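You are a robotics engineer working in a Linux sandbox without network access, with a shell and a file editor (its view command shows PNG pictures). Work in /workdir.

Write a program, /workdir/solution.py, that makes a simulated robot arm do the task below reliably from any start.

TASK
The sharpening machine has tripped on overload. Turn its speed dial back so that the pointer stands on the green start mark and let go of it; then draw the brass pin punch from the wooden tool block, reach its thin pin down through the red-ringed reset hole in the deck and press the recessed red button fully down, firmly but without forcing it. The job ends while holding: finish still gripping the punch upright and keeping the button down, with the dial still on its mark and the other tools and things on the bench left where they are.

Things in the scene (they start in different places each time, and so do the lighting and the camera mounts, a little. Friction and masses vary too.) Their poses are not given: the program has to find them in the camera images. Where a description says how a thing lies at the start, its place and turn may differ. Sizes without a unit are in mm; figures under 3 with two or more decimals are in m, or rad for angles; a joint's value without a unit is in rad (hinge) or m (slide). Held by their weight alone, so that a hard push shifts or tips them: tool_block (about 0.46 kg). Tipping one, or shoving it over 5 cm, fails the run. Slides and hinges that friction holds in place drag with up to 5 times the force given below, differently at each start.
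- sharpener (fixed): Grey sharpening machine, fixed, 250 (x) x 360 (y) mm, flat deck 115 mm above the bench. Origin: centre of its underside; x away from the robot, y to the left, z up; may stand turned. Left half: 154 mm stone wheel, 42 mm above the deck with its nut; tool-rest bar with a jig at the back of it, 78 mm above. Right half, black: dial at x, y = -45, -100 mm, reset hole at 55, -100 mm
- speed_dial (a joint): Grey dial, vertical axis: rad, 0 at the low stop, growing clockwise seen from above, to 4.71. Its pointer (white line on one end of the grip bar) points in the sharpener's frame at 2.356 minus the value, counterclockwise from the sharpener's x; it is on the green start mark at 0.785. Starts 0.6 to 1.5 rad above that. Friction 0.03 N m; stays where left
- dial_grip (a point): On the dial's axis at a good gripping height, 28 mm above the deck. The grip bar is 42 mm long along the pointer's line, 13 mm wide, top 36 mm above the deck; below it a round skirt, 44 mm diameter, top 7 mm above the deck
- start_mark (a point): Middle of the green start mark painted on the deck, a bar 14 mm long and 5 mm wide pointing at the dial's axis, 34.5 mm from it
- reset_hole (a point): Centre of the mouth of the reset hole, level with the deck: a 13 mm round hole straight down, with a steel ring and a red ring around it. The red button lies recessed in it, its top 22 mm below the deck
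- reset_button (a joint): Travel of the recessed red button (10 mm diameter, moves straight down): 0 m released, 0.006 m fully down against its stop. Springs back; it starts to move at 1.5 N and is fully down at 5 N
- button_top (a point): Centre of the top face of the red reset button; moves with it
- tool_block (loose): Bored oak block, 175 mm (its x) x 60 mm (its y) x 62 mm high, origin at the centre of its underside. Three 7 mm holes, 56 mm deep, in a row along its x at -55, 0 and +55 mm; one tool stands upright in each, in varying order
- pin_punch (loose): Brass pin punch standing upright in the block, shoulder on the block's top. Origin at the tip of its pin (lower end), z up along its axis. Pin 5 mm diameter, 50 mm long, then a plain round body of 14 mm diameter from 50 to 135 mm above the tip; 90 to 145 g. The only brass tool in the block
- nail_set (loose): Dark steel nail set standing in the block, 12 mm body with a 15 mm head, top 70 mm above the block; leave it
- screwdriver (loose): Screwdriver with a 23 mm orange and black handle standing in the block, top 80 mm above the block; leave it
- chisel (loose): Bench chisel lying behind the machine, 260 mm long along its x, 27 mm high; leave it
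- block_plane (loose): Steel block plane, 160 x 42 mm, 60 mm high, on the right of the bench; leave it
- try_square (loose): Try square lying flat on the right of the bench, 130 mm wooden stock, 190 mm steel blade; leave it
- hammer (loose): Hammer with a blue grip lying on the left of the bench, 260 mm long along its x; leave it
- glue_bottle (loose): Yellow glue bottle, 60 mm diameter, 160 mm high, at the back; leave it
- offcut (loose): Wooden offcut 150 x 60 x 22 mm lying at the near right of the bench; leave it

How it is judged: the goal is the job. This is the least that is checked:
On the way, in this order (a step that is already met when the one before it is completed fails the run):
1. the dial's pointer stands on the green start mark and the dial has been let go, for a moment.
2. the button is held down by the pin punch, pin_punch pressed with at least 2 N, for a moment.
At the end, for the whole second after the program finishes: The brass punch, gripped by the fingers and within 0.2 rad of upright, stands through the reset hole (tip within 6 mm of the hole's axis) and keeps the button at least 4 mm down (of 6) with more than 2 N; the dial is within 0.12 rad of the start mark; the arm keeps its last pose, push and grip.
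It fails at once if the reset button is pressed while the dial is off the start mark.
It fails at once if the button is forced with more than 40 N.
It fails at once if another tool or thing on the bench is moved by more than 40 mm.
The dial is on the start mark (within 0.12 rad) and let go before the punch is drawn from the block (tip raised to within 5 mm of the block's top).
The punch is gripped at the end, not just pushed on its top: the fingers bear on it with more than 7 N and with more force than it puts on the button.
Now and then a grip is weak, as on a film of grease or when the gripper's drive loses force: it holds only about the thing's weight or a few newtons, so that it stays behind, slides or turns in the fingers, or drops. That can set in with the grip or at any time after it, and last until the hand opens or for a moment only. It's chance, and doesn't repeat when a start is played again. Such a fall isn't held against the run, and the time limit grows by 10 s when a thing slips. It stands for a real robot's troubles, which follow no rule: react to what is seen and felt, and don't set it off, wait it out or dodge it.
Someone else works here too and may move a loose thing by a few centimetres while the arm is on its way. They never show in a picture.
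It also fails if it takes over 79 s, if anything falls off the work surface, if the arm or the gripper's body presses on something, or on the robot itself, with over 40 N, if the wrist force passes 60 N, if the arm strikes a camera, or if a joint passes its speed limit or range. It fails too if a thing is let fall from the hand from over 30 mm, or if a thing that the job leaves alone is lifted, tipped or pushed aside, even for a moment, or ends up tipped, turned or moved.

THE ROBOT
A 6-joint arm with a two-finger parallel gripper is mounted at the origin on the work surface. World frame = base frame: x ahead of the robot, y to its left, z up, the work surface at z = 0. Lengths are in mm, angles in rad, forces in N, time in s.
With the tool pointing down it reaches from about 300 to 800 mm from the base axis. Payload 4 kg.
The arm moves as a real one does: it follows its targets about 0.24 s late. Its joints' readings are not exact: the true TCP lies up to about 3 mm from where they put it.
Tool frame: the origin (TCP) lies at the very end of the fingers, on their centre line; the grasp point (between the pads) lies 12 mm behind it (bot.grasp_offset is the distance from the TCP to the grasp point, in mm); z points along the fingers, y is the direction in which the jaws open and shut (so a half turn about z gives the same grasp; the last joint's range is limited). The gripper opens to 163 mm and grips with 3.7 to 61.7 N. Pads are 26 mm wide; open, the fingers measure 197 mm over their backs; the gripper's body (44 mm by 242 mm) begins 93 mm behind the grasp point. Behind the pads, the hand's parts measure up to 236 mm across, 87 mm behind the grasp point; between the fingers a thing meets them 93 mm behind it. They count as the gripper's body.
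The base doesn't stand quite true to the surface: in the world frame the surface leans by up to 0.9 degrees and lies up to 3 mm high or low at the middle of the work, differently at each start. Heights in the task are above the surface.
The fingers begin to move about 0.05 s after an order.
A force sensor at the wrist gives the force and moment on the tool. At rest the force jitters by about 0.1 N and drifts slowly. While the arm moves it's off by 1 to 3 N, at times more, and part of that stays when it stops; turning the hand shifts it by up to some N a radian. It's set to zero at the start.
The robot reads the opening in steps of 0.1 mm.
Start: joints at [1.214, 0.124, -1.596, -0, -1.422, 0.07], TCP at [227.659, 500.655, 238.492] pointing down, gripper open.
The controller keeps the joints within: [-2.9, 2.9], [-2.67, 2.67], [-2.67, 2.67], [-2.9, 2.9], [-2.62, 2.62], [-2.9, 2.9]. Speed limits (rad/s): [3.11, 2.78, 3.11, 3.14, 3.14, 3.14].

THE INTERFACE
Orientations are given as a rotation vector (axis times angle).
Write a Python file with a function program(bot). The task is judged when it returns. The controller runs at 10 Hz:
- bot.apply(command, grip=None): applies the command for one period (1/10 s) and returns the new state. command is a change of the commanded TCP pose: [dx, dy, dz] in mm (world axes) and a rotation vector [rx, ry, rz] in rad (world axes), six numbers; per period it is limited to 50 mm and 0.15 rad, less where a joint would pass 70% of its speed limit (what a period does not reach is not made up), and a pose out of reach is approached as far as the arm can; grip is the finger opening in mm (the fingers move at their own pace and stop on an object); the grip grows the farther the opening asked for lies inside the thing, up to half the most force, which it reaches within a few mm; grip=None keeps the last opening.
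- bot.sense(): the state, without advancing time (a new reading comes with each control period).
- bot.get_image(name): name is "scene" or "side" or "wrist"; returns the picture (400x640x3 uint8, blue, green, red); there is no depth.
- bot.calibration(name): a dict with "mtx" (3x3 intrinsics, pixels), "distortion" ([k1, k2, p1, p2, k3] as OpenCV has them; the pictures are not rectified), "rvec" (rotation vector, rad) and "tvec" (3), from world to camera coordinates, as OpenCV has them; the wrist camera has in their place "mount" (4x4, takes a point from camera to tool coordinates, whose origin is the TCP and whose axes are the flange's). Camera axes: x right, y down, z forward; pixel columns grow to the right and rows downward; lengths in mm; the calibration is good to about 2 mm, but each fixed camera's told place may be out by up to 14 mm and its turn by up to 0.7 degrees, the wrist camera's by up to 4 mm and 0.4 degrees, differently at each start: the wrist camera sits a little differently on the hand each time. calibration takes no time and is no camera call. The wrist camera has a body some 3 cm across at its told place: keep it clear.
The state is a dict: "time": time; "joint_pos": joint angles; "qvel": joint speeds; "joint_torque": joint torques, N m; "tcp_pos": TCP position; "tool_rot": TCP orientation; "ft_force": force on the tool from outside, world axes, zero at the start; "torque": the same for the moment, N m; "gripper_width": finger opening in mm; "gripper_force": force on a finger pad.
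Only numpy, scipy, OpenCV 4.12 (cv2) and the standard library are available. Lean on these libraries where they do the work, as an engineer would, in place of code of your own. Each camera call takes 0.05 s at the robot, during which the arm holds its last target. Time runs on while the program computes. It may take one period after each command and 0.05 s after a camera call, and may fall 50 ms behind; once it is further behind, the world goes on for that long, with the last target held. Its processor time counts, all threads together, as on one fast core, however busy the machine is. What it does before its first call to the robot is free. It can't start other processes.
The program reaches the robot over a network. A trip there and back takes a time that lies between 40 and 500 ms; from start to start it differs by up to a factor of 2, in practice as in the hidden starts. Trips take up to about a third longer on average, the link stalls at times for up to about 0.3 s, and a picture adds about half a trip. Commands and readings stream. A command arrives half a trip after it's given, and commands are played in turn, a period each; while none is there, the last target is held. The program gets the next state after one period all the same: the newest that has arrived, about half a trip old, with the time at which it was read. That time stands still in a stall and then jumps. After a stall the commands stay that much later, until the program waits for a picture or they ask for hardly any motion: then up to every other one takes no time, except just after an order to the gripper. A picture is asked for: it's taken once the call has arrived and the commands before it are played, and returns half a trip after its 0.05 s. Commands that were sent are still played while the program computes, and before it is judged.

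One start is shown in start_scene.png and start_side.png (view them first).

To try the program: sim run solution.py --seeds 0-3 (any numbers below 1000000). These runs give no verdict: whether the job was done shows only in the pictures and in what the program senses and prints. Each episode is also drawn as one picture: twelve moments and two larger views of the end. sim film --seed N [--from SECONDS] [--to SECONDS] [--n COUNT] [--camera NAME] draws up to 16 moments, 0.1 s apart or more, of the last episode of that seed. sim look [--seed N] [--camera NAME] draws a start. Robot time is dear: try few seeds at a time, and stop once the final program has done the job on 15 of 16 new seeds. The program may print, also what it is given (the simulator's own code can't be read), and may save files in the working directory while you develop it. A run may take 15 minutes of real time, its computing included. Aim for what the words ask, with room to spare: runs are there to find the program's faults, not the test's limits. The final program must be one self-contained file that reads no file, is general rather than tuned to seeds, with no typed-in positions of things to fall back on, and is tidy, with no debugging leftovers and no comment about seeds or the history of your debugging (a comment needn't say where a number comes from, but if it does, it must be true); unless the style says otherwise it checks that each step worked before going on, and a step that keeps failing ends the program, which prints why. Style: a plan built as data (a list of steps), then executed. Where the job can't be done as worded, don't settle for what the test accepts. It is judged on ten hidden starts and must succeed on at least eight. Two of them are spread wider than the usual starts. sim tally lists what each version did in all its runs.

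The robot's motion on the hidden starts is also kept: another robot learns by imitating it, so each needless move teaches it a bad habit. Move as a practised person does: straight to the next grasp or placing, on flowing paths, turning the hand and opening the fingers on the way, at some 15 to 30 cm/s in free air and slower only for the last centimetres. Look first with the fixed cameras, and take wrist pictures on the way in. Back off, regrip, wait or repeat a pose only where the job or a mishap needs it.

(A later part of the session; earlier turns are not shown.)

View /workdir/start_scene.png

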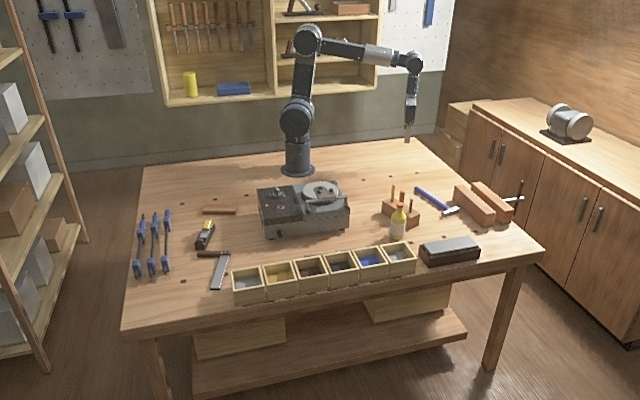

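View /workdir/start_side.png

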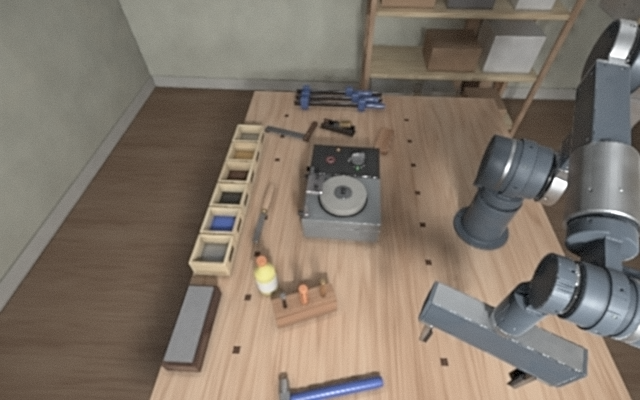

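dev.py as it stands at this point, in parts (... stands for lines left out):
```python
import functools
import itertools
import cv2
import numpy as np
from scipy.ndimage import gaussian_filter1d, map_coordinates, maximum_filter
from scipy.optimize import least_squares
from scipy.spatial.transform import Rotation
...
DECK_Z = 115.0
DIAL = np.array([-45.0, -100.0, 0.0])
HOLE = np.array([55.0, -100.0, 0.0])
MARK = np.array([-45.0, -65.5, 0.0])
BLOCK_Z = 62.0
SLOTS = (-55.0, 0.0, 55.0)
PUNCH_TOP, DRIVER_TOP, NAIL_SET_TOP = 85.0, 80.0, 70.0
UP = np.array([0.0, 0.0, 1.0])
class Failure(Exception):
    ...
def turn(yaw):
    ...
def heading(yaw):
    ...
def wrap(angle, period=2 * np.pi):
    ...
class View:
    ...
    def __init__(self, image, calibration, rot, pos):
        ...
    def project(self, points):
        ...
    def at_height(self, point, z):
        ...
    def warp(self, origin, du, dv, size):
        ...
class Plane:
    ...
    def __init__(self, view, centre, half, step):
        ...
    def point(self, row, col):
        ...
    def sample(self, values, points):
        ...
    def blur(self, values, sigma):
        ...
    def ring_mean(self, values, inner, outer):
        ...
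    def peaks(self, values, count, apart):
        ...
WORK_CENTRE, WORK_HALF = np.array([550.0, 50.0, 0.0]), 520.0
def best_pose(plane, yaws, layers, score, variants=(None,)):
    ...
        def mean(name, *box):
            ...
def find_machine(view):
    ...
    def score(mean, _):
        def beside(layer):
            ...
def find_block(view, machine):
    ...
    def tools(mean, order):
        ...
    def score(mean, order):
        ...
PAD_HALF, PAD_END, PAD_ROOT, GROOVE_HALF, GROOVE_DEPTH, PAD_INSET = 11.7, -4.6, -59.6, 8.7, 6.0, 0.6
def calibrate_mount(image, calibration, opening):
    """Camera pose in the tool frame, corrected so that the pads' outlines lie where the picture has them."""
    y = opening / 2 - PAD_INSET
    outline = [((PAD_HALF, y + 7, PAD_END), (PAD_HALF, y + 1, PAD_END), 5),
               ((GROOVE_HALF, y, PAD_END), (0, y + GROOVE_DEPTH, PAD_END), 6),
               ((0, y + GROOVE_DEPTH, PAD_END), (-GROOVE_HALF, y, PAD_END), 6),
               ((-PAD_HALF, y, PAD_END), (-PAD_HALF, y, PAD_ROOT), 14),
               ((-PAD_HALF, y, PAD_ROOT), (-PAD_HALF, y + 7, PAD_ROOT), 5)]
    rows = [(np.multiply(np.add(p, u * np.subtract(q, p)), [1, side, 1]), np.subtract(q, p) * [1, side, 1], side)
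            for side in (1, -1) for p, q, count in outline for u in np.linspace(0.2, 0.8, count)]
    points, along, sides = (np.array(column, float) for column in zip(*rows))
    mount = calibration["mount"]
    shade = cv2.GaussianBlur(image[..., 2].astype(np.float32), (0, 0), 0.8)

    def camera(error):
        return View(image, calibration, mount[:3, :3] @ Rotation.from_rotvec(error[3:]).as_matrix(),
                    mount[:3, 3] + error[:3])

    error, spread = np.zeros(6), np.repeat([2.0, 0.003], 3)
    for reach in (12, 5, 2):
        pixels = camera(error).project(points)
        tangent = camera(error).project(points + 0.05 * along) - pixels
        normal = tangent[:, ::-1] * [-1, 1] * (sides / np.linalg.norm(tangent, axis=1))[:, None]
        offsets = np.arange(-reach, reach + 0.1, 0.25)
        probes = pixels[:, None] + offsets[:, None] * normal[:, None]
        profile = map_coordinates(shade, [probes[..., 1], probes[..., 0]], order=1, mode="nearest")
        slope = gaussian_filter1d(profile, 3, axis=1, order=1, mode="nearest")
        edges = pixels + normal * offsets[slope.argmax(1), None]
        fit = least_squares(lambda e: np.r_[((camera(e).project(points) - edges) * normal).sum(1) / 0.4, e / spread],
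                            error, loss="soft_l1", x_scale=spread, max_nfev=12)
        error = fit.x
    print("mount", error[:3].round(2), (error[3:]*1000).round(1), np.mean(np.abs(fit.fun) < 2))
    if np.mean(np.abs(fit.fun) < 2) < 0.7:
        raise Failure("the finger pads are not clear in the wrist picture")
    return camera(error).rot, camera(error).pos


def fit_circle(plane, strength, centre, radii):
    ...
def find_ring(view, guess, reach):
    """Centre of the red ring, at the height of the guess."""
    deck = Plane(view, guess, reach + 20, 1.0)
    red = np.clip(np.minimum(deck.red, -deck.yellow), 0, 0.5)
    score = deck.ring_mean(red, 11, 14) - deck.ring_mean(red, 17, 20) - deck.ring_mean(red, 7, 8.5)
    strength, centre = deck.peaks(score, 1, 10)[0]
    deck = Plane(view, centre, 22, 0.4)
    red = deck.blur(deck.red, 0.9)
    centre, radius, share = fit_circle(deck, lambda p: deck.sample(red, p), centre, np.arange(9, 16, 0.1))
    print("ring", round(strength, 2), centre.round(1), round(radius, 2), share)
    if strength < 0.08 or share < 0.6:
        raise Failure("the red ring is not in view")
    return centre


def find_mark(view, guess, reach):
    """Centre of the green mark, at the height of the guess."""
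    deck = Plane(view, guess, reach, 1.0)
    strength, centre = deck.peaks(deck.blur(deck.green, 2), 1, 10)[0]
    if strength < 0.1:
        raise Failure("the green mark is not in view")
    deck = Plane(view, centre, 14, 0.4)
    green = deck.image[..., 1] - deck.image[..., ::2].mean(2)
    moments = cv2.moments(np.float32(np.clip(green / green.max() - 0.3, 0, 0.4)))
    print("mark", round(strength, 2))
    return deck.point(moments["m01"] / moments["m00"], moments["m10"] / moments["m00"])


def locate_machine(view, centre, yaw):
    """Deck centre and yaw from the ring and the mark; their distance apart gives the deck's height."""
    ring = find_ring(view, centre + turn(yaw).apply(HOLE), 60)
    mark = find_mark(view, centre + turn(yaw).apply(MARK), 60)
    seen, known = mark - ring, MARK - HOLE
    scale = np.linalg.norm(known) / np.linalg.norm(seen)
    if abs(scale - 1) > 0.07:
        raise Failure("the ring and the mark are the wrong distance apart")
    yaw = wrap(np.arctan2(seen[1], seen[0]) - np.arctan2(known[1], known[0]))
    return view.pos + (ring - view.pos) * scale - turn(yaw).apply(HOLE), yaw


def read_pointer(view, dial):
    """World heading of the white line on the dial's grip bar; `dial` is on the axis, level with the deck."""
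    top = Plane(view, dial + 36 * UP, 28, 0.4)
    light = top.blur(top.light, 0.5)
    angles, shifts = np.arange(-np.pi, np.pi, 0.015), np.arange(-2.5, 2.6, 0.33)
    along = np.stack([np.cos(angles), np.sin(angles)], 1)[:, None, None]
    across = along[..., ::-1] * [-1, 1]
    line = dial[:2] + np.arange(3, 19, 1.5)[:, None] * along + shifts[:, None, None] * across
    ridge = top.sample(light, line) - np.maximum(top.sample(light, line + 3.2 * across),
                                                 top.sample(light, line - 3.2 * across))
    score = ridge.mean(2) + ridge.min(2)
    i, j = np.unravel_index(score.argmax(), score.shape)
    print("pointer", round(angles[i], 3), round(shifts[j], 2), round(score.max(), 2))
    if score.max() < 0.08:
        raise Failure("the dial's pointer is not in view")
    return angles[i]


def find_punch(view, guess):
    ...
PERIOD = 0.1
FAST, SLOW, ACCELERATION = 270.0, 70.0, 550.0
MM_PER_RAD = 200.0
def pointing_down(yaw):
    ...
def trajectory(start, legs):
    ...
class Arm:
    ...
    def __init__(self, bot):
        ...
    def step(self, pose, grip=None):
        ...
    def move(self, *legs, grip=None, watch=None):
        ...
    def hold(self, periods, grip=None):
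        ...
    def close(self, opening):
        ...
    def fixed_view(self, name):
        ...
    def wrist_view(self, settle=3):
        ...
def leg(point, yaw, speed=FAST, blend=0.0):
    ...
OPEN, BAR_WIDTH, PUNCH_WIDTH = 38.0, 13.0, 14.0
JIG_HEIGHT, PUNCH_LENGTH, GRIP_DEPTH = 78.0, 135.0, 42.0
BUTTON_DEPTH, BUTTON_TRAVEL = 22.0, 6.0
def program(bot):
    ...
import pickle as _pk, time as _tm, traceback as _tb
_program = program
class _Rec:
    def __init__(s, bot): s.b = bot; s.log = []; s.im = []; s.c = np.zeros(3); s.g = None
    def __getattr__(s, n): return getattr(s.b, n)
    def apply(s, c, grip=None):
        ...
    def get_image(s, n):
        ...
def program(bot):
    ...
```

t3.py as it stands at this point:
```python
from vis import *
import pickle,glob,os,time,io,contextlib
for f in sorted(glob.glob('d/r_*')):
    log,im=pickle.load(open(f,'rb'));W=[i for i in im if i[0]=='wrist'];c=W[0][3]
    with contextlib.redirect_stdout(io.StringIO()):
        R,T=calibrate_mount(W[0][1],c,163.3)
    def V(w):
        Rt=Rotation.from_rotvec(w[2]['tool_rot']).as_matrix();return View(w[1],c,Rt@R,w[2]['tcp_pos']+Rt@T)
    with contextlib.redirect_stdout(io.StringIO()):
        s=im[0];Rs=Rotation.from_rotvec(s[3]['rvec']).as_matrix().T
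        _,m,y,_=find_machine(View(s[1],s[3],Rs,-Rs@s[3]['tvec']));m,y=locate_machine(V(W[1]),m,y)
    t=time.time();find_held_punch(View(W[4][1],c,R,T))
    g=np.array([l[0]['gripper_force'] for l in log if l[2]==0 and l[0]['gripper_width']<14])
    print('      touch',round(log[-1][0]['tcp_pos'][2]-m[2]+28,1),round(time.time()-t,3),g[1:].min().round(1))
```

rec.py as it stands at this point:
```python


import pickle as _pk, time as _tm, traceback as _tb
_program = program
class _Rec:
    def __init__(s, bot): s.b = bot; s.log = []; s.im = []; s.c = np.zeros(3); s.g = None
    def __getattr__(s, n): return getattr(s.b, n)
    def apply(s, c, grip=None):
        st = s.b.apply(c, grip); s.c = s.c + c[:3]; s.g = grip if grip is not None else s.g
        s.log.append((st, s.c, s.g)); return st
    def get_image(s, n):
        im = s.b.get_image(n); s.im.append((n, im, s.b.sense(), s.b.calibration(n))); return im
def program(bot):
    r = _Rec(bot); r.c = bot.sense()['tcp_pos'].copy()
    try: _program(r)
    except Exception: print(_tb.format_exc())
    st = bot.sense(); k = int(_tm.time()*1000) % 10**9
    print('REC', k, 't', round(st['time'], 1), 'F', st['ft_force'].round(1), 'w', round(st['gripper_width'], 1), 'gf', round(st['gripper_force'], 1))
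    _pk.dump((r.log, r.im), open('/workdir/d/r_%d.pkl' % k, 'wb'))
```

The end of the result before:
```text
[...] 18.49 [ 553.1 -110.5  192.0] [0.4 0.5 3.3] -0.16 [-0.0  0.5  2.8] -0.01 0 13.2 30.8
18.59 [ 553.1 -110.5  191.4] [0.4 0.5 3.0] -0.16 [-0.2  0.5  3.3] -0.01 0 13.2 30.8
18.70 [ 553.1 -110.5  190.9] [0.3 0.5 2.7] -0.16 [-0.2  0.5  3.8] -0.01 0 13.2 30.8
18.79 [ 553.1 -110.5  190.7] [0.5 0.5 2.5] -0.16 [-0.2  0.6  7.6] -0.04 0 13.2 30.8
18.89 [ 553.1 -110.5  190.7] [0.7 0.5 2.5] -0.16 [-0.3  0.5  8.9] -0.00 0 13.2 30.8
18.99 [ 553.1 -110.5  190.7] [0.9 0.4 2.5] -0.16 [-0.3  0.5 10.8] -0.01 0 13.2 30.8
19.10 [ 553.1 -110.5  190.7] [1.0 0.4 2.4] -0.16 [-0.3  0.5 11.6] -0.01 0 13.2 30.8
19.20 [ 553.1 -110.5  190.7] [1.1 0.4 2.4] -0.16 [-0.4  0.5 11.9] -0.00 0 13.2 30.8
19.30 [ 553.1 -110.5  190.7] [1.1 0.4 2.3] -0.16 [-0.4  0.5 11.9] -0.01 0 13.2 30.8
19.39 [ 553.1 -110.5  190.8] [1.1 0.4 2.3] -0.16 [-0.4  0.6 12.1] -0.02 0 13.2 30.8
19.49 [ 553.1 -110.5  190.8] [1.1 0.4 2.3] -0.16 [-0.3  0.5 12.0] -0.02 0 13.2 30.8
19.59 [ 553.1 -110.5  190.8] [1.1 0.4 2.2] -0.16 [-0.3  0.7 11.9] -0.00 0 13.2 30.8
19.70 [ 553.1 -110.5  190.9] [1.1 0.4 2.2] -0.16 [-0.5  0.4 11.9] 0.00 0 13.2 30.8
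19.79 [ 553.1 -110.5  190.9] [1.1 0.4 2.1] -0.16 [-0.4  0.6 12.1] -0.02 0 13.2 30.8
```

```bash
cd /workdir; cat > kin.py <<'E'
import pickle,glob,numpy as np
np.set_printoptions(precision=2,suppress=True)
S=[l[0] for f in glob.glob('d/r_*') for l in pickle.load(open(f,'rb'))[0]]
q=np.array([s['joint_pos'] for s in S]);p=np.array([s['tcp_pos'] for s in S])
print(q.min(0),q.max(0))
a=q[:,1];b=q[:,1]-q[:,2];c=b-q[:,4]
r=p[:,0]*np.cos(q[:,0])+p[:,1]*np.sin(q[:,0]);t=-p[:,0]*np.sin(q[:,0])+p[:,1]*np.cos(q[:,0]);print(t.mean(),t.std(),c.mean(),c.std())
A=np.vstack([np.c_[np.sin(a),np.sin(b),np.cos(b),np.sin(c),0*a+1,0*a],np.c_[np.cos(a),np.cos(b),-np.sin(b),np.cos(c),0*a,0*a+1]])
x,res,*_=np.linalg.lstsq(A,np.r_[r,p[:,2]]);print(x,np.sqrt(res/len(A)))
L=x[0]+np.hypot(x[1],x[2])
for z in (130,215,260,325): print(z,x[4]+np.sqrt(L*L-(z+x[3]-x[5])**2))
E
python3 kin.py
```

```text
[-0.43 -0.48 -2.14 -0.   -1.65 -2.27] [ 1.21  0.59 -1.    0.   -1.16  1.22]
-38.52650711699747 0.3715296326516499 3.1392656278405564 0.002670396621088705
[362.   509.8    0.01 341.67  -0.25 296.63] [0.04]
130 853.7883141464391
215 831.8558970843234
260 816.4335163274616
325 789.1119603213067
```

```bash
cd /workdir; cat > solution.py <<'E'
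"""Reset the sharpening machine: dial back to the start mark, then press the recessed button with the pin punch.

The side camera gives rough places, the wrist camera exact ones on the way in, and the press is guided by
force. The job is the list PLAN at the end of the file. Lengths in mm, angles in rad, forces in N.
"""
import collections
import functools
import itertools

import cv2
import numpy as np
from scipy.ndimage import gaussian_filter1d, map_coordinates, minimum_filter1d
from scipy.optimize import least_squares
from scipy.spatial.transform import Rotation

cv2.setNumThreads(1)

UP = np.array([0.0, 0.0, 1.0])

# The machine, in its own frame with the origin at the centre of the deck.
DECK_Z = 115.0
DIAL = np.array([-45.0, -100.0, 0.0])
MARK = np.array([-45.0, -65.5, 0.0])
HOLE = np.array([55.0, -100.0, 0.0])
MARK_HEADING = np.pi / 2
BAR_TOP, BAR_WIDTH, JIG_TOP = 36.0, 13.0, 78.0
BUTTON_DEPTH, BUTTON_TRAVEL, BUTTON_FORCES = 22.0, 6.0, (1.5, 5.0)

# The tool block and the punch.
BLOCK_Z, SLOTS = 62.0, (-55.0, 0.0, 55.0)
PUNCH_LENGTH, PIN_LENGTH, PUNCH_WIDTH, PIN_WIDTH = 135.0, 50.0, 14.0, 5.0
PUNCH_TOP_Z = BLOCK_Z + PUNCH_LENGTH - PIN_LENGTH

# Outline of a finger pad in the tool frame, measured from wrist pictures.
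PAD_HALF, PAD_END, PAD_ROOT, GROOVE_HALF, GROOVE_DEPTH, PAD_INSET = 11.7, -4.6, -59.6, 8.7, 6.0, 0.6

# How the job is done.
PERIOD, FAST, SLOW, ACCELERATION, MM_PER_RAD = 0.1, 270.0, 70.0, 550.0, 200.0
OPEN, FIRM_GRIP, GRIP_DEPTH, PRESS_FORCE = 38.0, 20.0, 42.0, 11.0
DIAL_TOLERANCE, CARRY_REACH, WRIST_RANGE, TRIES = 0.07, 745.0, 2.82, 4


class Failure(Exception):
    """A step did not work. `resume` names the step to go on from; by default the step itself is repeated."""

    def __init__(self, reason, resume=None):
        super().__init__(reason)
        self.resume = resume


def turn(yaw):
    return Rotation.from_rotvec([0.0, 0.0, yaw])


def heading(yaw):
    return np.array([np.cos(yaw), np.sin(yaw), 0.0])


def wrap(angle):
    return (angle + np.pi) % (2 * np.pi) - np.pi


# ---------------------------------------------------------------- pictures

class View:
    """A picture with the pose of the camera that took it."""

    def __init__(self, image, calibration, rot, pos):
        self.image, self.rot, self.pos = image, rot, pos
        self.mtx, self.dist = calibration["mtx"], calibration["distortion"]

    def project(self, points):
        return cv2.projectPoints((points - self.pos) @ self.rot, np.zeros(3), np.zeros(3), self.mtx, self.dist)[0][:, 0]

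    def at_height(self, points, z):
        """Where the lines of sight through the points meet the height z."""
        return self.pos + (points - self.pos) * (z - self.pos[2]) / (points[..., 2:] - self.pos[2])


class Plane:
    """A view redrawn as a square map of a level plane, with measures of light and colour per cell."""

    def __init__(self, view, centre, half, step):
        self.step, self.size = step, int(2 * half / step) + 1
        self.origin = np.asarray(centre, float) - [half, half, 0.0]
        cell_to_camera = view.rot.T @ np.column_stack([[step, 0, 0], [0, step, 0], self.origin - view.pos])
        maps = cv2.initUndistortRectifyMap(view.mtx, view.dist, np.linalg.inv(cell_to_camera), np.eye(3),
                                           (self.size, self.size), cv2.CV_32FC1)
        self.image = cv2.remap(view.image, *maps, cv2.INTER_LINEAR, borderMode=cv2.BORDER_REPLICATE)
        b, g, r = cv2.split(np.log(self.image.astype(np.float32) + 12))
        self.light = (b + g + r) / 3
        self.red, self.warm, self.yellow, self.green = r - g, r - b, 2 * g - r - b, g - np.maximum(r, b)

    def point(self, col, row):
        return self.origin + [col * self.step, row * self.step, 0.0]

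    def sample(self, values, points):
        cells = (points[..., :2] - self.origin[:2]) / self.step
        return map_coordinates(values, [cells[..., 1], cells[..., 0]], order=1, mode="nearest")

    def blur(self, values, sigma):
        return cv2.GaussianBlur(values, (0, 0), sigma / self.step)

    def ring_mean(self, values, inner, outer):
        n = int(outer / self.step) + 1
        radius = np.hypot(*np.mgrid[-n:n + 1, -n:n + 1]) * self.step
        kernel = np.float32((radius >= inner) & (radius <= outer))
        return cv2.filter2D(values, -1, kernel / kernel.sum())

    def peak(self, values):
        _, top, _, cell = cv2.minMaxLoc(values)
        return top, self.point(*cell)


def best_pose(plane, layers, score, variants=(None,)):
    """The highest score(mean, variant) on a plane, with its place, yaw and variant. mean(layer, x0, x1, y0, y1)
    gives, for all places at once, the mean of a layer over that box in the frame of the thing sought."""
    n, margin = plane.size, int(220 / plane.step)
    best = (-np.inf,)
    for yaw in np.arange(-1.2, 1.21, 0.08):
        to_plane = cv2.getRotationMatrix2D((n / 2, n / 2), -np.degrees(yaw), 1.0)
        to_plane[:, 2] -= to_plane[:, :2] @ [margin, margin]
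        sums = {name: cv2.integral(cv2.warpAffine(values, to_plane, (n + 2 * margin,) * 2,
                                                  flags=cv2.INTER_LINEAR | cv2.WARP_INVERSE_MAP), sdepth=cv2.CV_32F)
                for name, values in layers.items()}

        @functools.cache
        def mean(name, *box):
            x0, x1, y0, y1 = (margin + round(edge / plane.step + 0.5) for edge in box)
            rows = sums[name][y1:y1 + n] - sums[name][y0:y0 + n]
            return (rows[:, x1:x1 + n] - rows[:, x0:x0 + n]) / ((x1 - x0) * (y1 - y0))

        for variant in variants:
            _, top, _, (col, row) = cv2.minMaxLoc(score(mean, variant))
            if top > best[0]:
                best = (top, plane.point(*(to_plane @ [col + margin, row + margin, 1])), yaw, variant)
    return best


def fit_circle(response, centre, radii):
    """Circle through the strongest response on each ray from a rough centre: centre, radius, share of rays on it."""
    rays = np.array([heading(a) for a in np.linspace(0, 2 * np.pi, 48, endpoint=False)])
    for _ in range(2):
        found = centre + radii[response(centre + radii[:, None] * rays[:, None]).argmax(1), None] * rays
        fit = least_squares(lambda c: np.linalg.norm(found[:, :2] - c[:2], axis=1) - c[2],
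                            np.r_[centre[:2], radii.mean()], loss="cauchy", f_scale=0.3, max_nfev=20)
        centre = np.r_[fit.x[:2], centre[2]]
    return centre, fit.x[2], np.mean(np.abs(fit.fun) < 0.7)


# ---------------------------------------------------------------- side camera: rough places

def find_machine(view):
    """Deck centre and yaw, searched over the arm's reach: a colourless rectangle whose right half is dark."""
    deck = Plane(view, [550.0, 0.0, DECK_Z], 520, 8.0)
    layers = {"grey": np.clip(1.5 - np.abs(deck.warm) / 0.15, 0, 1),
              "dark": np.clip(np.median(deck.light) - deck.light, 0, 0.9)}

    def score(mean, _):
        def beside(layer):
            return (mean(layer, -155, -125, -180, 0) + mean(layer, 125, 155, -180, 0)
                    + mean(layer, -125, 125, -210, -180) + mean("dark", -125, 125, -20, 10)) / 4

        return (mean("grey", -125, 125, -180, 180) - beside("grey")
                + mean("dark", -125, 125, -180, -20) - beside("dark"))

    strength, centre, yaw, _ = best_pose(deck, layers, score)
    if strength < 0.6:
        raise Failure("the machine is not in the side picture")
    return centre, yaw


def find_block(view, machine):
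    """Top of the punch and yaw of the block, searched beside the machine: a reddish box with an orange tool
    and a steel tool in it. The punch is in the third hole."""
    area = np.array([machine[0], machine[1] + 400, 0.0])
    body, low, high = (Plane(view, area + z * UP, 340, 4.0) for z in (BLOCK_Z / 2, BLOCK_Z + 20, BLOCK_Z + 58))
    bench = np.abs(body.warm - np.median(body.warm)) < 0.1
    red, light = np.median(body.red[bench]), np.median(body.light[bench])
    layers = {"oak": np.clip((body.red - red) / 0.12, 0, 1),
              "orange": np.clip((high.red - red - 0.08) / 0.2, 0, 1) * np.clip(2.5 + (high.light - light) / 0.25, 0, 1),
              "steel": np.clip(low.blur(low.warm + low.light, 12) - low.warm - low.light, 0, 0.6)
              + np.clip(high.blur(high.warm, 12) - high.warm, 0, 0.4)}

    def score(mean, order):
        screwdriver, nail_set, _ = order
        around = (mean("oak", -112, -92, -40, 40) + mean("oak", 92, 112, -40, 40)
                  + mean("oak", -85, 85, -68, -48) + mean("oak", -85, 85, 48, 68))
        return (mean("oak", -86, 86, -42, 42) - around / 3
                + 0.6 * mean("orange", screwdriver - 8, screwdriver + 8, -14, 14)
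                + mean("steel", nail_set - 6, nail_set + 6, -10, 10))

    strength, centre, yaw, order = best_pose(body, layers, score, list(itertools.permutations(SLOTS)))
    if strength < 0.55:
        raise Failure("the tool block is not in the side picture")
    return np.r_[(centre + order[2] * heading(yaw))[:2], PUNCH_TOP_Z + machine[2] - DECK_Z], yaw


# ---------------------------------------------------------------- wrist camera: exact places

def calibrate_mount(image, calibration, opening):
    """Camera pose in the tool frame, corrected so that the pads' outlines lie where the picture has them."""
    y = opening / 2 - PAD_INSET
    outline = [((PAD_HALF, y + 7, PAD_END), (PAD_HALF, y + 1, PAD_END), 5),
               ((GROOVE_HALF, y, PAD_END), (0, y + GROOVE_DEPTH, PAD_END), 6),
               ((0, y + GROOVE_DEPTH, PAD_END), (-GROOVE_HALF, y, PAD_END), 6),
               ((-PAD_HALF, y, PAD_END), (-PAD_HALF, y, PAD_ROOT), 14),
               ((-PAD_HALF, y, PAD_ROOT), (-PAD_HALF, y + 7, PAD_ROOT), 5)]
    rows = [((p + u * np.subtract(q, p)) * [1, side, 1], np.subtract(q, p) * [1, side, 1], side)
            for side in (1, -1) for p, q, count in outline for u in np.linspace(0.2, 0.8, count)]
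    points, along, sides = (np.array(column) for column in zip(*rows))
    told = calibration["mount"]
    shade = cv2.GaussianBlur(image[..., 2].astype(np.float32), (0, 0), 0.8)

    def camera(error):
        return View(image, calibration, told[:3, :3] @ Rotation.from_rotvec(error[3:]).as_matrix(),
                    told[:3, 3] + error[:3])

    error, spread = np.zeros(6), np.repeat([2.0, 0.003], 3)
    for reach in (12, 5, 2):
        pixels = camera(error).project(points)
        tangent = camera(error).project(points + 0.05 * along) - pixels
        normal = tangent[:, ::-1] * [-1, 1] * (sides / np.linalg.norm(tangent, axis=1))[:, None]
        offsets = np.arange(-reach, reach + 0.1, 0.25)
        probes = pixels[:, None] + offsets[:, None] * normal[:, None]
        profile = map_coordinates(shade, [probes[..., 1], probes[..., 0]], order=1, mode="nearest")
        edges = pixels + normal * offsets[gaussian_filter1d(profile, 3, order=1, mode="nearest").argmax(1), None]
        fit = least_squares(lambda e: np.r_[((camera(e).project(points) - edges) * normal).sum(1) / 0.4, e / spread],
                            error, loss="soft_l1", x_scale=spread, max_nfev=12)
        error = fit.x
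    if np.mean(np.abs(fit.fun) < 2) < 0.6:
        print("The pads are not clear in the wrist picture; using the camera's told mount.")
        error = np.zeros(6)
    return camera(error).rot, camera(error).pos


def find_ring(view, guess, reach):
    """Centre of the red ring, at the height of the guess."""
    deck = Plane(view, guess, reach + 20, 1.0)
    red = np.clip(np.minimum(deck.red, -deck.yellow), 0, 0.5)
    strength, centre = deck.peak(deck.ring_mean(red, 11, 14) - deck.ring_mean(red, 17, 20) - deck.ring_mean(red, 7, 8.5))
    deck = Plane(view, centre, 22, 0.4)
    red = deck.blur(deck.red, 0.9)
    centre, _, share = fit_circle(lambda points: deck.sample(red, points), centre, np.arange(9, 16, 0.1))
    if strength < 0.08 or share < 0.6:
        raise Failure("the red ring is not in view")
    return centre


def find_mark(view, guess, reach):
    """Centre of the green mark, at the height of the guess."""
    deck = Plane(view, guess, reach, 1.0)
    strength, centre = deck.peak(deck.blur(deck.green, 2))
    if strength < 0.1:
        raise Failure("the green mark is not in view")
    deck = Plane(view, centre, 14, 0.4)
    green = deck.image[..., 1] - deck.image[..., ::2].mean(2)
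    moments = cv2.moments(np.float32(np.clip(green / green.max() - 0.3, 0, 0.4)))
    return deck.point(moments["m10"] / moments["m00"], moments["m01"] / moments["m00"])


def locate_machine(view, centre, yaw):
    """Deck centre and yaw from the ring and the mark; their apparent distance gives the deck's height."""
    ring = find_ring(view, centre + turn(yaw).apply(HOLE), 60)
    mark = find_mark(view, centre + turn(yaw).apply(MARK), 60)
    seen, known = mark - ring, MARK - HOLE
    scale = np.linalg.norm(known) / np.linalg.norm(seen)
    if abs(scale - 1) > 0.07:
        raise Failure("the ring and the mark are the wrong distance apart")
    yaw = wrap(np.arctan2(seen[1], seen[0]) - np.arctan2(known[1], known[0]))
    return view.pos + (ring - view.pos) * scale - turn(yaw).apply(HOLE), yaw


def read_pointer(view, dial):
    """World heading of the white line on the grip bar; `dial` is on the dial's axis, level with the deck."""
    top = Plane(view, dial + BAR_TOP * UP, 28, 0.4)
    light = top.blur(top.light, 0.5)
    angles, shifts = np.arange(-np.pi, np.pi, 0.015), np.arange(-2.5, 2.6, 0.33)
    along = np.stack([np.cos(angles), np.sin(angles)], 1)[:, None, None]
    across = along[..., ::-1] * [-1, 1]
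    lines = dial[:2] + np.arange(3, 19, 1.5)[:, None] * along + shifts[:, None, None] * across
    ridge = top.sample(light, lines) - np.maximum(top.sample(light, lines + 3.2 * across),
                                                  top.sample(light, lines - 3.2 * across))
    score = (ridge.mean(2) + ridge.min(2)).max(1)
    if score.max() < 0.08:
        raise Failure("the dial's pointer is not in view")
    return angles[score.argmax()]


def find_standing_punch(view, guess):
    """Centre of the punch's top face: a disc of its size that is yellower than what lies around it."""
    top = Plane(view, guess, 125, 1.0)
    yellow = top.blur(top.yellow, 1.5)
    shifts = [np.int32(np.round(11 * heading(a)[:2])) for a in np.arange(8) * np.pi / 4]
    around = np.sort([np.roll(yellow, shift, (0, 1)) for shift in shifts], axis=0)[-2]
    score = top.ring_mean(top.yellow, 0, 5) - around
    for _ in range(3):
        strength, rough = top.peak(score)
        face = Plane(view, rough, 16, 0.3)
        yellow = face.blur(face.yellow, 0.7)
        centre, radius, share = fit_circle(lambda points: -np.gradient(face.sample(yellow, points), axis=1),
                                           rough, np.arange(4, 10, 0.1))
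        if strength > 0.07 and share > 0.55 and abs(2 * radius - PUNCH_WIDTH) < 2.6:
            return centre
        cv2.circle(score, np.int32((rough - top.origin)[:2] / top.step), 14, -1.0, cv2.FILLED)
    raise Failure("the punch is not seen standing in the block")


def find_held_punch(view):
    """Top and tip of the punch between the fingers; the view and the result are in the tool frame."""
    level = Plane(view, [0.0, 0.0, -GRIP_DEPTH], 34, 0.4)
    brass = level.blur(level.yellow + 0.5 * level.warm, 0.6)
    tops = np.array(list(itertools.product(np.arange(-8, 8.1, 0.5), [-0.4, 0, 0.4], -np.arange(4.0, 72.0))))
    free_rim = np.array([heading(a) for a in np.linspace(0.6 * np.pi, 1.4 * np.pi, 15)])
    inside, outside = (level.sample(brass, view.at_height(tops[:, None] + radius * free_rim, -GRIP_DEPTH))
                       for radius in (PUNCH_WIDTH / 2 - 1, PUNCH_WIDTH / 2 + 1))
    edge = np.clip(inside - outside, -0.3, 0.3).mean(1)
    top = tops[np.argmax(edge - 0.002 * tops[:, 0] ** 2)]

    # The tip is where the pin's warm colour ends against the black deck.
    low = Plane(view, [0.0, 0.0, top[2] + PUNCH_LENGTH], 45, 0.5)
    xs, ys = np.arange(40, -30, -0.25), np.arange(-2.5, 2.6, 0.5)
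    warm = low.sample(low.blur(low.warm, 0.9), np.stack(np.meshgrid(xs, ys, indexing="ij"), -1))
    pin = minimum_filter1d(warm.max(1) - np.median(warm[xs > 10]), 24, origin=-12) > 0.1
    if edge.max() < 0.07 or pin[0] or not pin[:-20].any():
        raise Failure("the punch is not seen clearly between the fingers")
    end = pin.argmax()
    return top, np.array([xs[end] - PIN_WIDTH / 2, ys[warm[end + 10].argmax()] / 2, top[2] + PUNCH_LENGTH])


# ---------------------------------------------------------------- motion

def hand_rotation(yaw, pitch):
    """The hand pointing down with its x axis at the heading `yaw`, then pitched about its closing direction."""
    return Rotation.from_euler("ZXY", [yaw, np.pi, pitch])


def leg(point, yaw, speed=FAST, blend=0.0, pitch=0.0):
    """A straight piece of path. The corner at its end is rounded off over the length `blend`."""
    return np.r_[point, yaw, pitch], speed, blend


def trajectory(start, legs):
    """Poses (x, y, z, yaw, pitch), one per period, along the legs, from rest to rest."""
    scale = np.array([1.0, 1.0, 1.0, MM_PER_RAD, MM_PER_RAD])
    corners = [start * scale] + [pose * scale for pose, _, _ in legs]
    points, limits = [corners[0]], [0.0]
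    u = np.linspace(0, 1, 41)[1:, None]
    for i, (_, speed, blend) in enumerate(legs, 1):
        corner, onward = corners[i], min(i + 1, len(legs))
        enter, leave = (corner + way * min(1.0, blend / (np.linalg.norm(way) + 1e-9))
                        for way in (points[-1] - corner, corners[onward] - corner))
        points += list(points[-1] + u * (enter - points[-1]))
        points += list((1 - u) ** 2 * enter + 2 * u * (1 - u) * corner + u ** 2 * leave)
        limits += [speed] * len(u) + list(np.linspace(speed, legs[onward - 1][1], len(u)))
    distinct = np.r_[True, np.linalg.norm(np.diff(points, axis=0), axis=1) > 1e-6]
    points, limits = np.array(points)[distinct], np.array(limits)[distinct]
    if len(points) < 3:
        return []
    steps = np.linalg.norm(np.diff(points, axis=0), axis=1)
    bend = np.linalg.norm(np.diff(np.diff(points, axis=0) / steps[:, None], axis=0), axis=1) / steps[1:]
    limits[1:-1] = np.minimum(limits[1:-1], np.sqrt(1.5 * ACCELERATION / (bend + 1e-9)))
    limits[-1] = 0.0
    way = np.r_[0, np.cumsum(steps)]
    speeds = np.sqrt((limits ** 2 + 2 * ACCELERATION * np.abs(way[:, None] - way)).min(1))
    times = np.r_[0, np.cumsum(2 * steps / (speeds[1:] + speeds[:-1]))]
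    count = int(np.ceil(times[-1] / PERIOD))
    poses = np.column_stack([np.interp(np.arange(count + 2) * times[-1] / count, times, c) for c in points.T])
    return (poses[1:] + poses[:-1]) / 2 / scale


class Arm:
    """The robot, its commanded pose (x, y, z, yaw, pitch) and its newest state."""

    def __init__(self, bot):
        self.bot, self.state = bot, bot.sense()
        self.rotation = Rotation.from_rotvec(self.state["tool_rot"])
        x_axis = self.rotation.apply([1.0, 0.0, 0.0])
        self.pose = np.r_[self.state["tcp_pos"], np.arctan2(x_axis[1], x_axis[0]), 0.0]
        self.wrist, self.mount = bot.calibration("wrist"), None

    def step(self, pose, grip=None):
        rotation = hand_rotation(*pose[3:])
        command = np.r_[pose[:3] - self.pose[:3], (rotation * self.rotation.inv()).as_rotvec()]
        self.state = self.bot.apply(command, grip)
        self.pose, self.rotation = pose, rotation

    def shift(self, offset):
        self.step(self.pose + np.r_[offset, 0.0, 0.0])

    def move(self, *legs, grip=None, watch=None):
        for pose in trajectory(self.pose, legs):
            self.step(pose, grip)
            if watch:
                watch()

    def hold(self, periods, grip=None):
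        for _ in range(periods):
            self.step(self.pose, grip)

    def holds(self, width):
        """Whether a thing of that width is between the closed fingers."""
        return abs(self.state["gripper_width"] - width) < 2.0

    def firm(self):
        return self.state["gripper_force"] > FIRM_GRIP

    def grasp(self, width):
        """Close quickly to near the thing and gently onto it; returns whether it is held firmly."""
        for gap in (6, 4, 1.5, -1, -4) + (-8,) * 10:
            self.hold(1, width + gap)
            if gap == -8 and self.firm():
                break
        return self.holds(width) and self.firm()

    def side_view(self):
        calibration = self.bot.calibration("side")
        rot = Rotation.from_rotvec(np.ravel(calibration["rvec"])).as_matrix().T
        return View(self.bot.get_image("side"), calibration, rot, -rot @ np.ravel(calibration["tvec"]))

    def wrist_view(self, settle=3):
        """A wrist picture in the world frame. It is taken between two readings, as the arm comes to rest."""
        self.hold(settle)
        image = self.bot.get_image("wrist")
        before, self.state = self.state, self.bot.sense()
        tcp = (before["tcp_pos"] + 2 * self.state["tcp_pos"]) / 3
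        tool = Rotation.from_rotvec([before["tool_rot"], self.state["tool_rot"]]).mean([1, 2]).as_matrix()
        return View(image, self.wrist, tool @ self.mount[0], tcp + tool @ self.mount[1])


# ---------------------------------------------------------------- the job

class Job:
    """What is known of the scene, and the steps. A step gets the number of times it has failed so far."""

    def __init__(self, bot):
        self.arm = Arm(bot)
        self.centre = self.yaw = self.pointer = self.flip = None
        self.punch = self.row = None
        self.hole = self.tip = self.pitch = self.button_z = self.free_force = None

    @property
    def dial(self):
        return self.centre + turn(self.yaw).apply(DIAL)

    @property
    def clear_z(self):
        """A height for the fingertips that clears everything on the machine and on the bench."""
        return self.centre[2] + JIG_TOP + 24

    def see_pointer(self, view):
        self.pointer = self.yaw + wrap(read_pointer(view, self.dial) - self.yaw)

    def survey(self, _):
        arm = self.arm
        self.centre, self.yaw = find_machine(arm.side_view())
        arm.mount = calibrate_mount(arm.bot.get_image("wrist"), arm.wrist, arm.state["gripper_width"])

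    def look_at_dial(self, failures):
        arm, yaw = self.arm, self.yaw + MARK_HEADING - 1.05
        arm.move(leg(self.dial + (110 + 20 * failures) * UP - (10 + 12 * failures) * heading(yaw), yaw), grip=OPEN)
        view = arm.wrist_view()
        self.centre, self.yaw = locate_machine(view, self.centre, self.yaw)
        self.see_pointer(view)
        # If the last joint could not finish the turn, the bar is taken with the hand the other way round.
        last_joint = arm.state["joint_pos"][5] + arm.pose[3] - self.yaw - MARK_HEADING
        self.flip = -np.pi if last_joint < -WRIST_RANGE else 0.0

    def grip_dial(self, _):
        arm, yaw = self.arm, self.pointer + self.flip
        legs = [leg(self.dial + 14 * UP, yaw, SLOW)]
        if arm.pose[2] > self.dial[2] + BAR_TOP:
            legs.insert(0, leg(self.dial + (BAR_TOP + 16) * UP, yaw, FAST, 15))
        arm.move(*legs)
        if not arm.grasp(BAR_WIDTH):
            missed = not arm.holds(BAR_WIDTH)
            arm.hold(4, OPEN)
            if missed:
                arm.move(leg(arm.pose[:3] + 40 * UP, yaw))
                raise Failure("the fingers did not close on the dial's bar", Job.look_at_dial)
            raise Failure("the grip on the dial is weak")

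    def turn_dial(self, _):
        arm = self.arm
        # Turning about the place where the grip has settled the hand keeps the dial free of side loads.
        arm.move(leg(arm.state["tcp_pos"], self.yaw + MARK_HEADING + self.flip, 220))
        arm.hold(3)

    def let_go_of_dial(self, _):
        arm = self.arm
        arm.hold(3, OPEN)
        self.see_pointer(arm.wrist_view(0))
        if arm.state["gripper_width"] < BAR_WIDTH + 8:
            raise Failure("the fingers have not opened")
        error = self.pointer - self.yaw - MARK_HEADING
        if abs(error) > DIAL_TOLERANCE:
            raise Failure(f"the pointer is {error:+.2f} rad off the mark", Job.grip_dial)

    def find_tools(self, _):
        self.punch, self.row = find_block(self.arm.side_view(), self.centre)

    def look_at_punch(self, failures):
        arm = self.arm
        stand_off = ([-25, -10, 0], [-55, 0, 50], [-20, 30, 50], [-80, -30, 70])[failures]
        legs = [leg(np.r_[self.punch[:2], self.clear_z] + turn(self.row).apply(stand_off), self.row)]
        if arm.pose[2] < self.clear_z - 10:
            legs.insert(0, leg(np.r_[arm.pose[:2], self.clear_z], arm.pose[3], FAST, 55))
        arm.move(*legs, grip=OPEN)
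        self.punch = find_standing_punch(arm.wrist_view(), self.punch)

    def grip_punch(self, _):
        arm = self.arm
        legs = [leg(self.punch - GRIP_DEPTH * UP, self.row, 100)]
        if arm.pose[2] > self.punch[2]:
            legs.insert(0, leg(self.punch + 24 * UP, self.row, FAST, 18))
        arm.move(*legs)
        if not arm.grasp(PUNCH_WIDTH):
            missed = not arm.holds(PUNCH_WIDTH)
            arm.hold(4, OPEN)
            if missed:
                raise Failure("the fingers did not close on the punch", Job.look_at_punch)
            raise Failure("the grip on the punch is weak")
        self.hole = self.centre + turn(self.yaw).apply(HOLE)
        self.tip, self.pitch = np.array([0.0, 0.0, PUNCH_LENGTH - GRIP_DEPTH]), 0.0

    def tip_leg(self, point, speed=FAST, blend=0.0):
        """A leg that brings the punch's tip to a point, with the punch upright."""
        return leg(point - hand_rotation(self.row, self.pitch).apply(self.tip), self.row, speed, blend, self.pitch)

    def beside_hole(self, height):
        """A place for the tip from which the camera sees both the pin and the whole ring."""
        return self.hole + turn(self.row).apply([0, 26, height])

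    def check_held(self):
        if self.arm.state["gripper_width"] < PUNCH_WIDTH - 3:
            raise Failure("the punch has slipped out of the fingers", Job.look_at_punch)

    def carry_punch(self, _):
        def aloft(point):
            return np.r_[point[:2] * min(1.0, CARRY_REACH / np.hypot(*point[:2])), self.clear_z + 10]

        self.arm.move(self.tip_leg(self.punch + (PIN_LENGTH + 6 - PUNCH_LENGTH) * UP, 110),
                      self.tip_leg(self.punch - 10 * UP, FAST, 10),
                      self.tip_leg(aloft(self.punch), FAST, 75),
                      self.tip_leg(aloft(self.beside_hole(0)), FAST, 60),
                      self.tip_leg(self.beside_hole(52)), watch=self.check_held)

    def aim(self, failures):
        arm = self.arm
        arm.move(self.tip_leg(self.beside_hole(52 + 12 * failures)), watch=self.check_held)
        view = arm.wrist_view()
        self.check_held()
        self.hole = find_ring(view, self.hole, 20)
        top, self.tip = find_held_punch(View(view.image, arm.wrist, *arm.mount))
        tilt = np.arcsin((self.tip[0] - top[0]) / PUNCH_LENGTH)
        self.pitch = -tilt if abs(tilt) > 0.07 else 0.0
        self.free_force = arm.state["ft_force"][2]

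    def push(self):
        """Upward force on the punch."""
        return self.arm.state["ft_force"][2] - self.free_force

    def insert(self, _):
        arm = self.arm

        def watch():
            self.check_held()
            if self.push() > 6:
                arm.move(leg(arm.state["tcp_pos"] + 25 * UP, self.row, FAST, pitch=self.pitch))
                raise Failure("the pin met the deck", Job.aim)

        arm.move(self.tip_leg(self.hole + 24 * UP, FAST, 15), self.tip_leg(self.hole - 8 * UP, 50), watch=watch)
        self.button_z = arm.pose[2] + 8 - BUTTON_DEPTH

    def regrip(self, failures):
        """Stand the punch on the button, let go of it for a moment and take it again."""
        arm = self.arm
        travel = np.interp(self.push(), BUTTON_FORCES, [0, BUTTON_TRAVEL])
        arm.move(leg(arm.state["tcp_pos"] + travel * UP, self.row, SLOW, pitch=self.pitch))
        arm.hold(2)
        arm.hold(1 + failures, PUNCH_WIDTH + 6 + 8 * failures)
        arm.hold(6, PUNCH_WIDTH - 8)
        self.check_held()
        self.button_z = arm.pose[2]

    def press(self, failures):
        """Go down by feel until the button is on its stop and the force is steady."""
        arm = self.arm
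        change_z, change_push, steady, weak = self.button_z - 4, 0.0, 0, 0
        for _ in range(120):
            self.check_held()
            z, push = arm.state["tcp_pos"][2], self.push()
            if push > 8 and z > self.button_z + 12 and arm.firm():
                arm.move(leg(arm.state["tcp_pos"] + 25 * UP, self.row, FAST, pitch=self.pitch))
                raise Failure("the pin is stuck above the button", Job.aim)
            if abs(push - change_push) > 0.8:
                change_z, change_push = min(z, self.button_z - 4), push
            weak = 0 if arm.firm() else weak + 1
            if z < change_z - 5 or z < self.button_z - 28 or (weak > 4 and (push > 2 or z < self.button_z - 3)):
                self.regrip(failures)
                raise Failure("the punch slid in the fingers")
            steady = steady + 1 if abs(push - PRESS_FORCE) < 3 and arm.firm() else 0
            if steady > 4:
                return
            if push > BUTTON_FORCES[1] + 1:
                down = np.clip(0.02 * (PRESS_FORCE - push), -0.3, 0.15)
            else:
                # The target leads the newest reading by no more than the button has left to give.
                lead = np.interp(z - self.button_z, [2, 6], [6.0, 8.5]) - np.interp(push, BUTTON_FORCES, [0, 3.5])
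                down = np.clip(arm.pose[2] - z + lead, 0.05, 2.2)
            arm.shift(-down * UP)
        raise Failure("the force on the button does not settle")


PLAN = [
    ("find the machine", Job.survey),
    ("look at the dial", Job.look_at_dial),
    ("grip the dial", Job.grip_dial),
    ("turn the dial to the mark", Job.turn_dial),
    ("let go of the dial", Job.let_go_of_dial),
    ("find the tool block", Job.find_tools),
    ("look at the punch", Job.look_at_punch),
    ("grip the punch", Job.grip_punch),
    ("draw and carry the punch", Job.carry_punch),
    ("aim at the hole", Job.aim),
    ("put the pin into the hole", Job.insert),
    ("press the button", Job.press),
]


def program(bot):
    job, failures, index = Job(bot), collections.Counter(), 0
    actions = [action for _, action in PLAN]
    while index < len(PLAN):
        name, action = PLAN[index]
        try:
            action(job, failures[name])
            index += 1
        except Failure as failure:
            failures[name] += 1
            if failures[name] == TRIES:
                print(f"Stopped, could not {name}: {failure}.")
                return
            print(f"Could not {name}: {failure}; trying again.")
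            index = actions.index(failure.resume or action)
    print(f"Done: holding the button down with {job.push():.1f} N.")
E
cat > rec.py <<'E'


import pickle as _pk, time as _tm, traceback as _tb
_program = program
def _trace(name):
    f = globals()[name]
    def g(*a):
        r = f(*a); print('  ', name, [np.round(x, 2).tolist() for x in r] if isinstance(r, tuple) else np.round(r, 2)); return r
    globals()[name] = g
for _n in ('find_held_punch',): _trace(_n)
_J = []
_init = Job.__init__
def _i(s, b): _init(s, b); _J.append(s)
Job.__init__ = _i
class _Rec:
    def __init__(s, bot): s.b = bot; s.log = []; s.im = []; s.c = np.zeros(3); s.g = None
    def __getattr__(s, n): return getattr(s.b, n)
    def apply(s, c, grip=None):
        s.g = grip if grip is not None else s.g
        st = s.b.apply(c, _inject(s, grip)); s.c = s.c + c[:3]
        s.log.append((st, s.c, s.g)); return st
    def get_image(s, n):
        im = s.b.get_image(n); s.im.append((n, im, s.b.sense(), s.b.calibration(n))); return im
def _inject(s, grip): return grip
def program(bot):
    r = _Rec(bot); r.c = bot.sense()['tcp_pos'].copy()
    try: _program(r)
    except Exception: print(_tb.format_exc())
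    for _ in range(10): r.apply(np.zeros(6))
    r.get_image('wrist'); r.get_image('side'); r.get_image('scene')
    st = bot.sense(); k = int(_tm.time()*1000) % 10**9; j = _J[0]
    dips = [(round(s['time'], 1), round(s['gripper_force'], 1)) for i, (s, c, g) in enumerate(r.log) if i > 3 and all(l[2] is not None and l[2] <= 6 for l in r.log[i-3:i+1]) and s['gripper_force'] < 25]
    print('REC', k, 'F', st['ft_force'].round(1), 'w %.1f gf %.1f' % (st['gripper_width'], st['gripper_force']), 'dial %.3f' % (j.pointer - j.yaw - np.pi/2),
          'below top %.1f' % (j.button_z - st['tcp_pos'][2]) if j.button_z else '', 'dips', len(dips), dips[:6])
    _pk.dump((r.log, r.im), open('/workdir/d/r_%d.pkl' % k, 'wb'))
E
cat solution.py rec.py > dev.py; sim run dev.py --seeds 12-19 | grep -v -e drawn -e printed
```

```text
seed 12: ran (29.11 s, 0.11 s of it while the program computed)
  peaks (forces smoothed over 0.04 s; joint_speed as a share of its limit): {'wrist_N': 12.64, 'joint_speed': 0.42}
       find_held_punch [[1.0, -0.4, -40.0], [1.25, 0.25, 95.0]]
    Done: holding the button down with 13.8 N.
    REC 225593276 F [-0.2  0.4 12.7] w 13.2 gf 30.8 dial -0.052 below top 3.8 dips 0 []
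seed 13: ran (25.01 s, 0.06 s of it while the program computed)
  peaks (forces smoothed over 0.04 s; joint_speed as a share of its limit): {'wrist_N': 22.0, 'joint_speed': 0.41}
       find_held_punch [[1.5, -0.4, -39.0], [-2.75, 0.0, 96.0]]
    Done: holding the button down with 12.3 N.
    REC 225590164 F [ 0.1  0.5 11.8] w 13.2 gf 30.9 dial -0.044 below top 6.4 dips 1 [(17.0, 14.9)]
seed 14: ran (25.71 s, 0.06 s of it while the program computed)
  peaks (forces smoothed over 0.04 s; joint_speed as a share of its limit): {'wrist_N': 15.24, 'joint_speed': 0.4}
       find_held_punch [[0.0, -0.4, -38.0], [-1.0, 0.0, 97.0]]
    Done: holding the button down with 12.1 N.
    REC 225590242 F [-0.7  0.1 10.9] w 13.2 gf 30.8 dial -0.027 below top 5.3 dips 0 []
seed 15: ran (24.09 s, 0.11 s of it while the program computed)
  peaks (forces smoothed over 0.04 s; joint_speed as a share of its limit): {'wrist_N': 14.32, 'joint_speed': 0.4}
       find_held_punch [[1.5, -0.4, -44.0], [-1.0, 0.25, 91.0]]
    Done: holding the button down with 11.3 N.
    REC 225590631 F [-0.5 -0.6 10.5] w 13.2 gf 30.8 dial -0.058 below top 7.5 dips 0 []
seed 16: ran (31.17 s, 0.16 s of it while the program computed)
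  peaks (forces smoothed over 0.04 s; joint_speed as a share of its limit): {'wrist_N': 17.08, 'joint_speed': 0.33}
       find_held_punch [[0.5, -0.4, -37.0], [-2.0, 0.0, 98.0]]
    Done: holding the button down with 12.7 N.
    REC 225627267 F [-0.4  0.  10.4] w 13.2 gf 30.8 dial -0.023 below top 6.3 dips 0 []
seed 17: ran (26.72 s, 0.16 s of it while the program computed)
  peaks (forces smoothed over 0.04 s; joint_speed as a share of its limit): {'wrist_N': 15.78, 'joint_speed': 0.3}
       find_held_punch [[3.0, -0.4, -50.0], [5.25, -0.25, 85.0]]
    Done: holding the button down with 14.0 N.
    REC 225625698 F [-0.7  0.9 13.1] w 13.2 gf 30.9 dial 0.006 below top 4.4 dips 4 [(15.5, 16.9), (15.6, 16.8), (15.7, 16.8), (15.8, 16.8)]
seed 18: ran (29.32 s, 0.1 s of it while the program computed)
  peaks (forces smoothed over 0.04 s; joint_speed as a share of its limit): {'wrist_N': 19.67, 'joint_speed': 0.38}
       find_held_punch [[1.5, -0.4, -44.0], [1.5, 0.0, 91.0]]
    Could not press the button: the punch slid in the fingers; trying again.
    Done: holding the button down with 12.8 N.
    REC 225638389 F [ 0.6 -0.1 11.7] w 13.2 gf 30.9 dial -0.012 below top 6.7 dips 0 []
seed 19: ran (24.49 s, 0.06 s of it while the program computed)
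  peaks (forces smoothed over 0.04 s; joint_speed as a share of its limit): {'wrist_N': 11.26, 'joint_speed': 0.34}
       find_held_punch [[2.5, -0.4, -47.0], [0.25, 0.25, 88.0]]
    Done: holding the button down with 12.2 N.
    REC 225625559 F [-0.3  0.4 11.2] w 13.2 gf 30.8 dial 0.000 below top 4.5 dips 0 []
8 run
```

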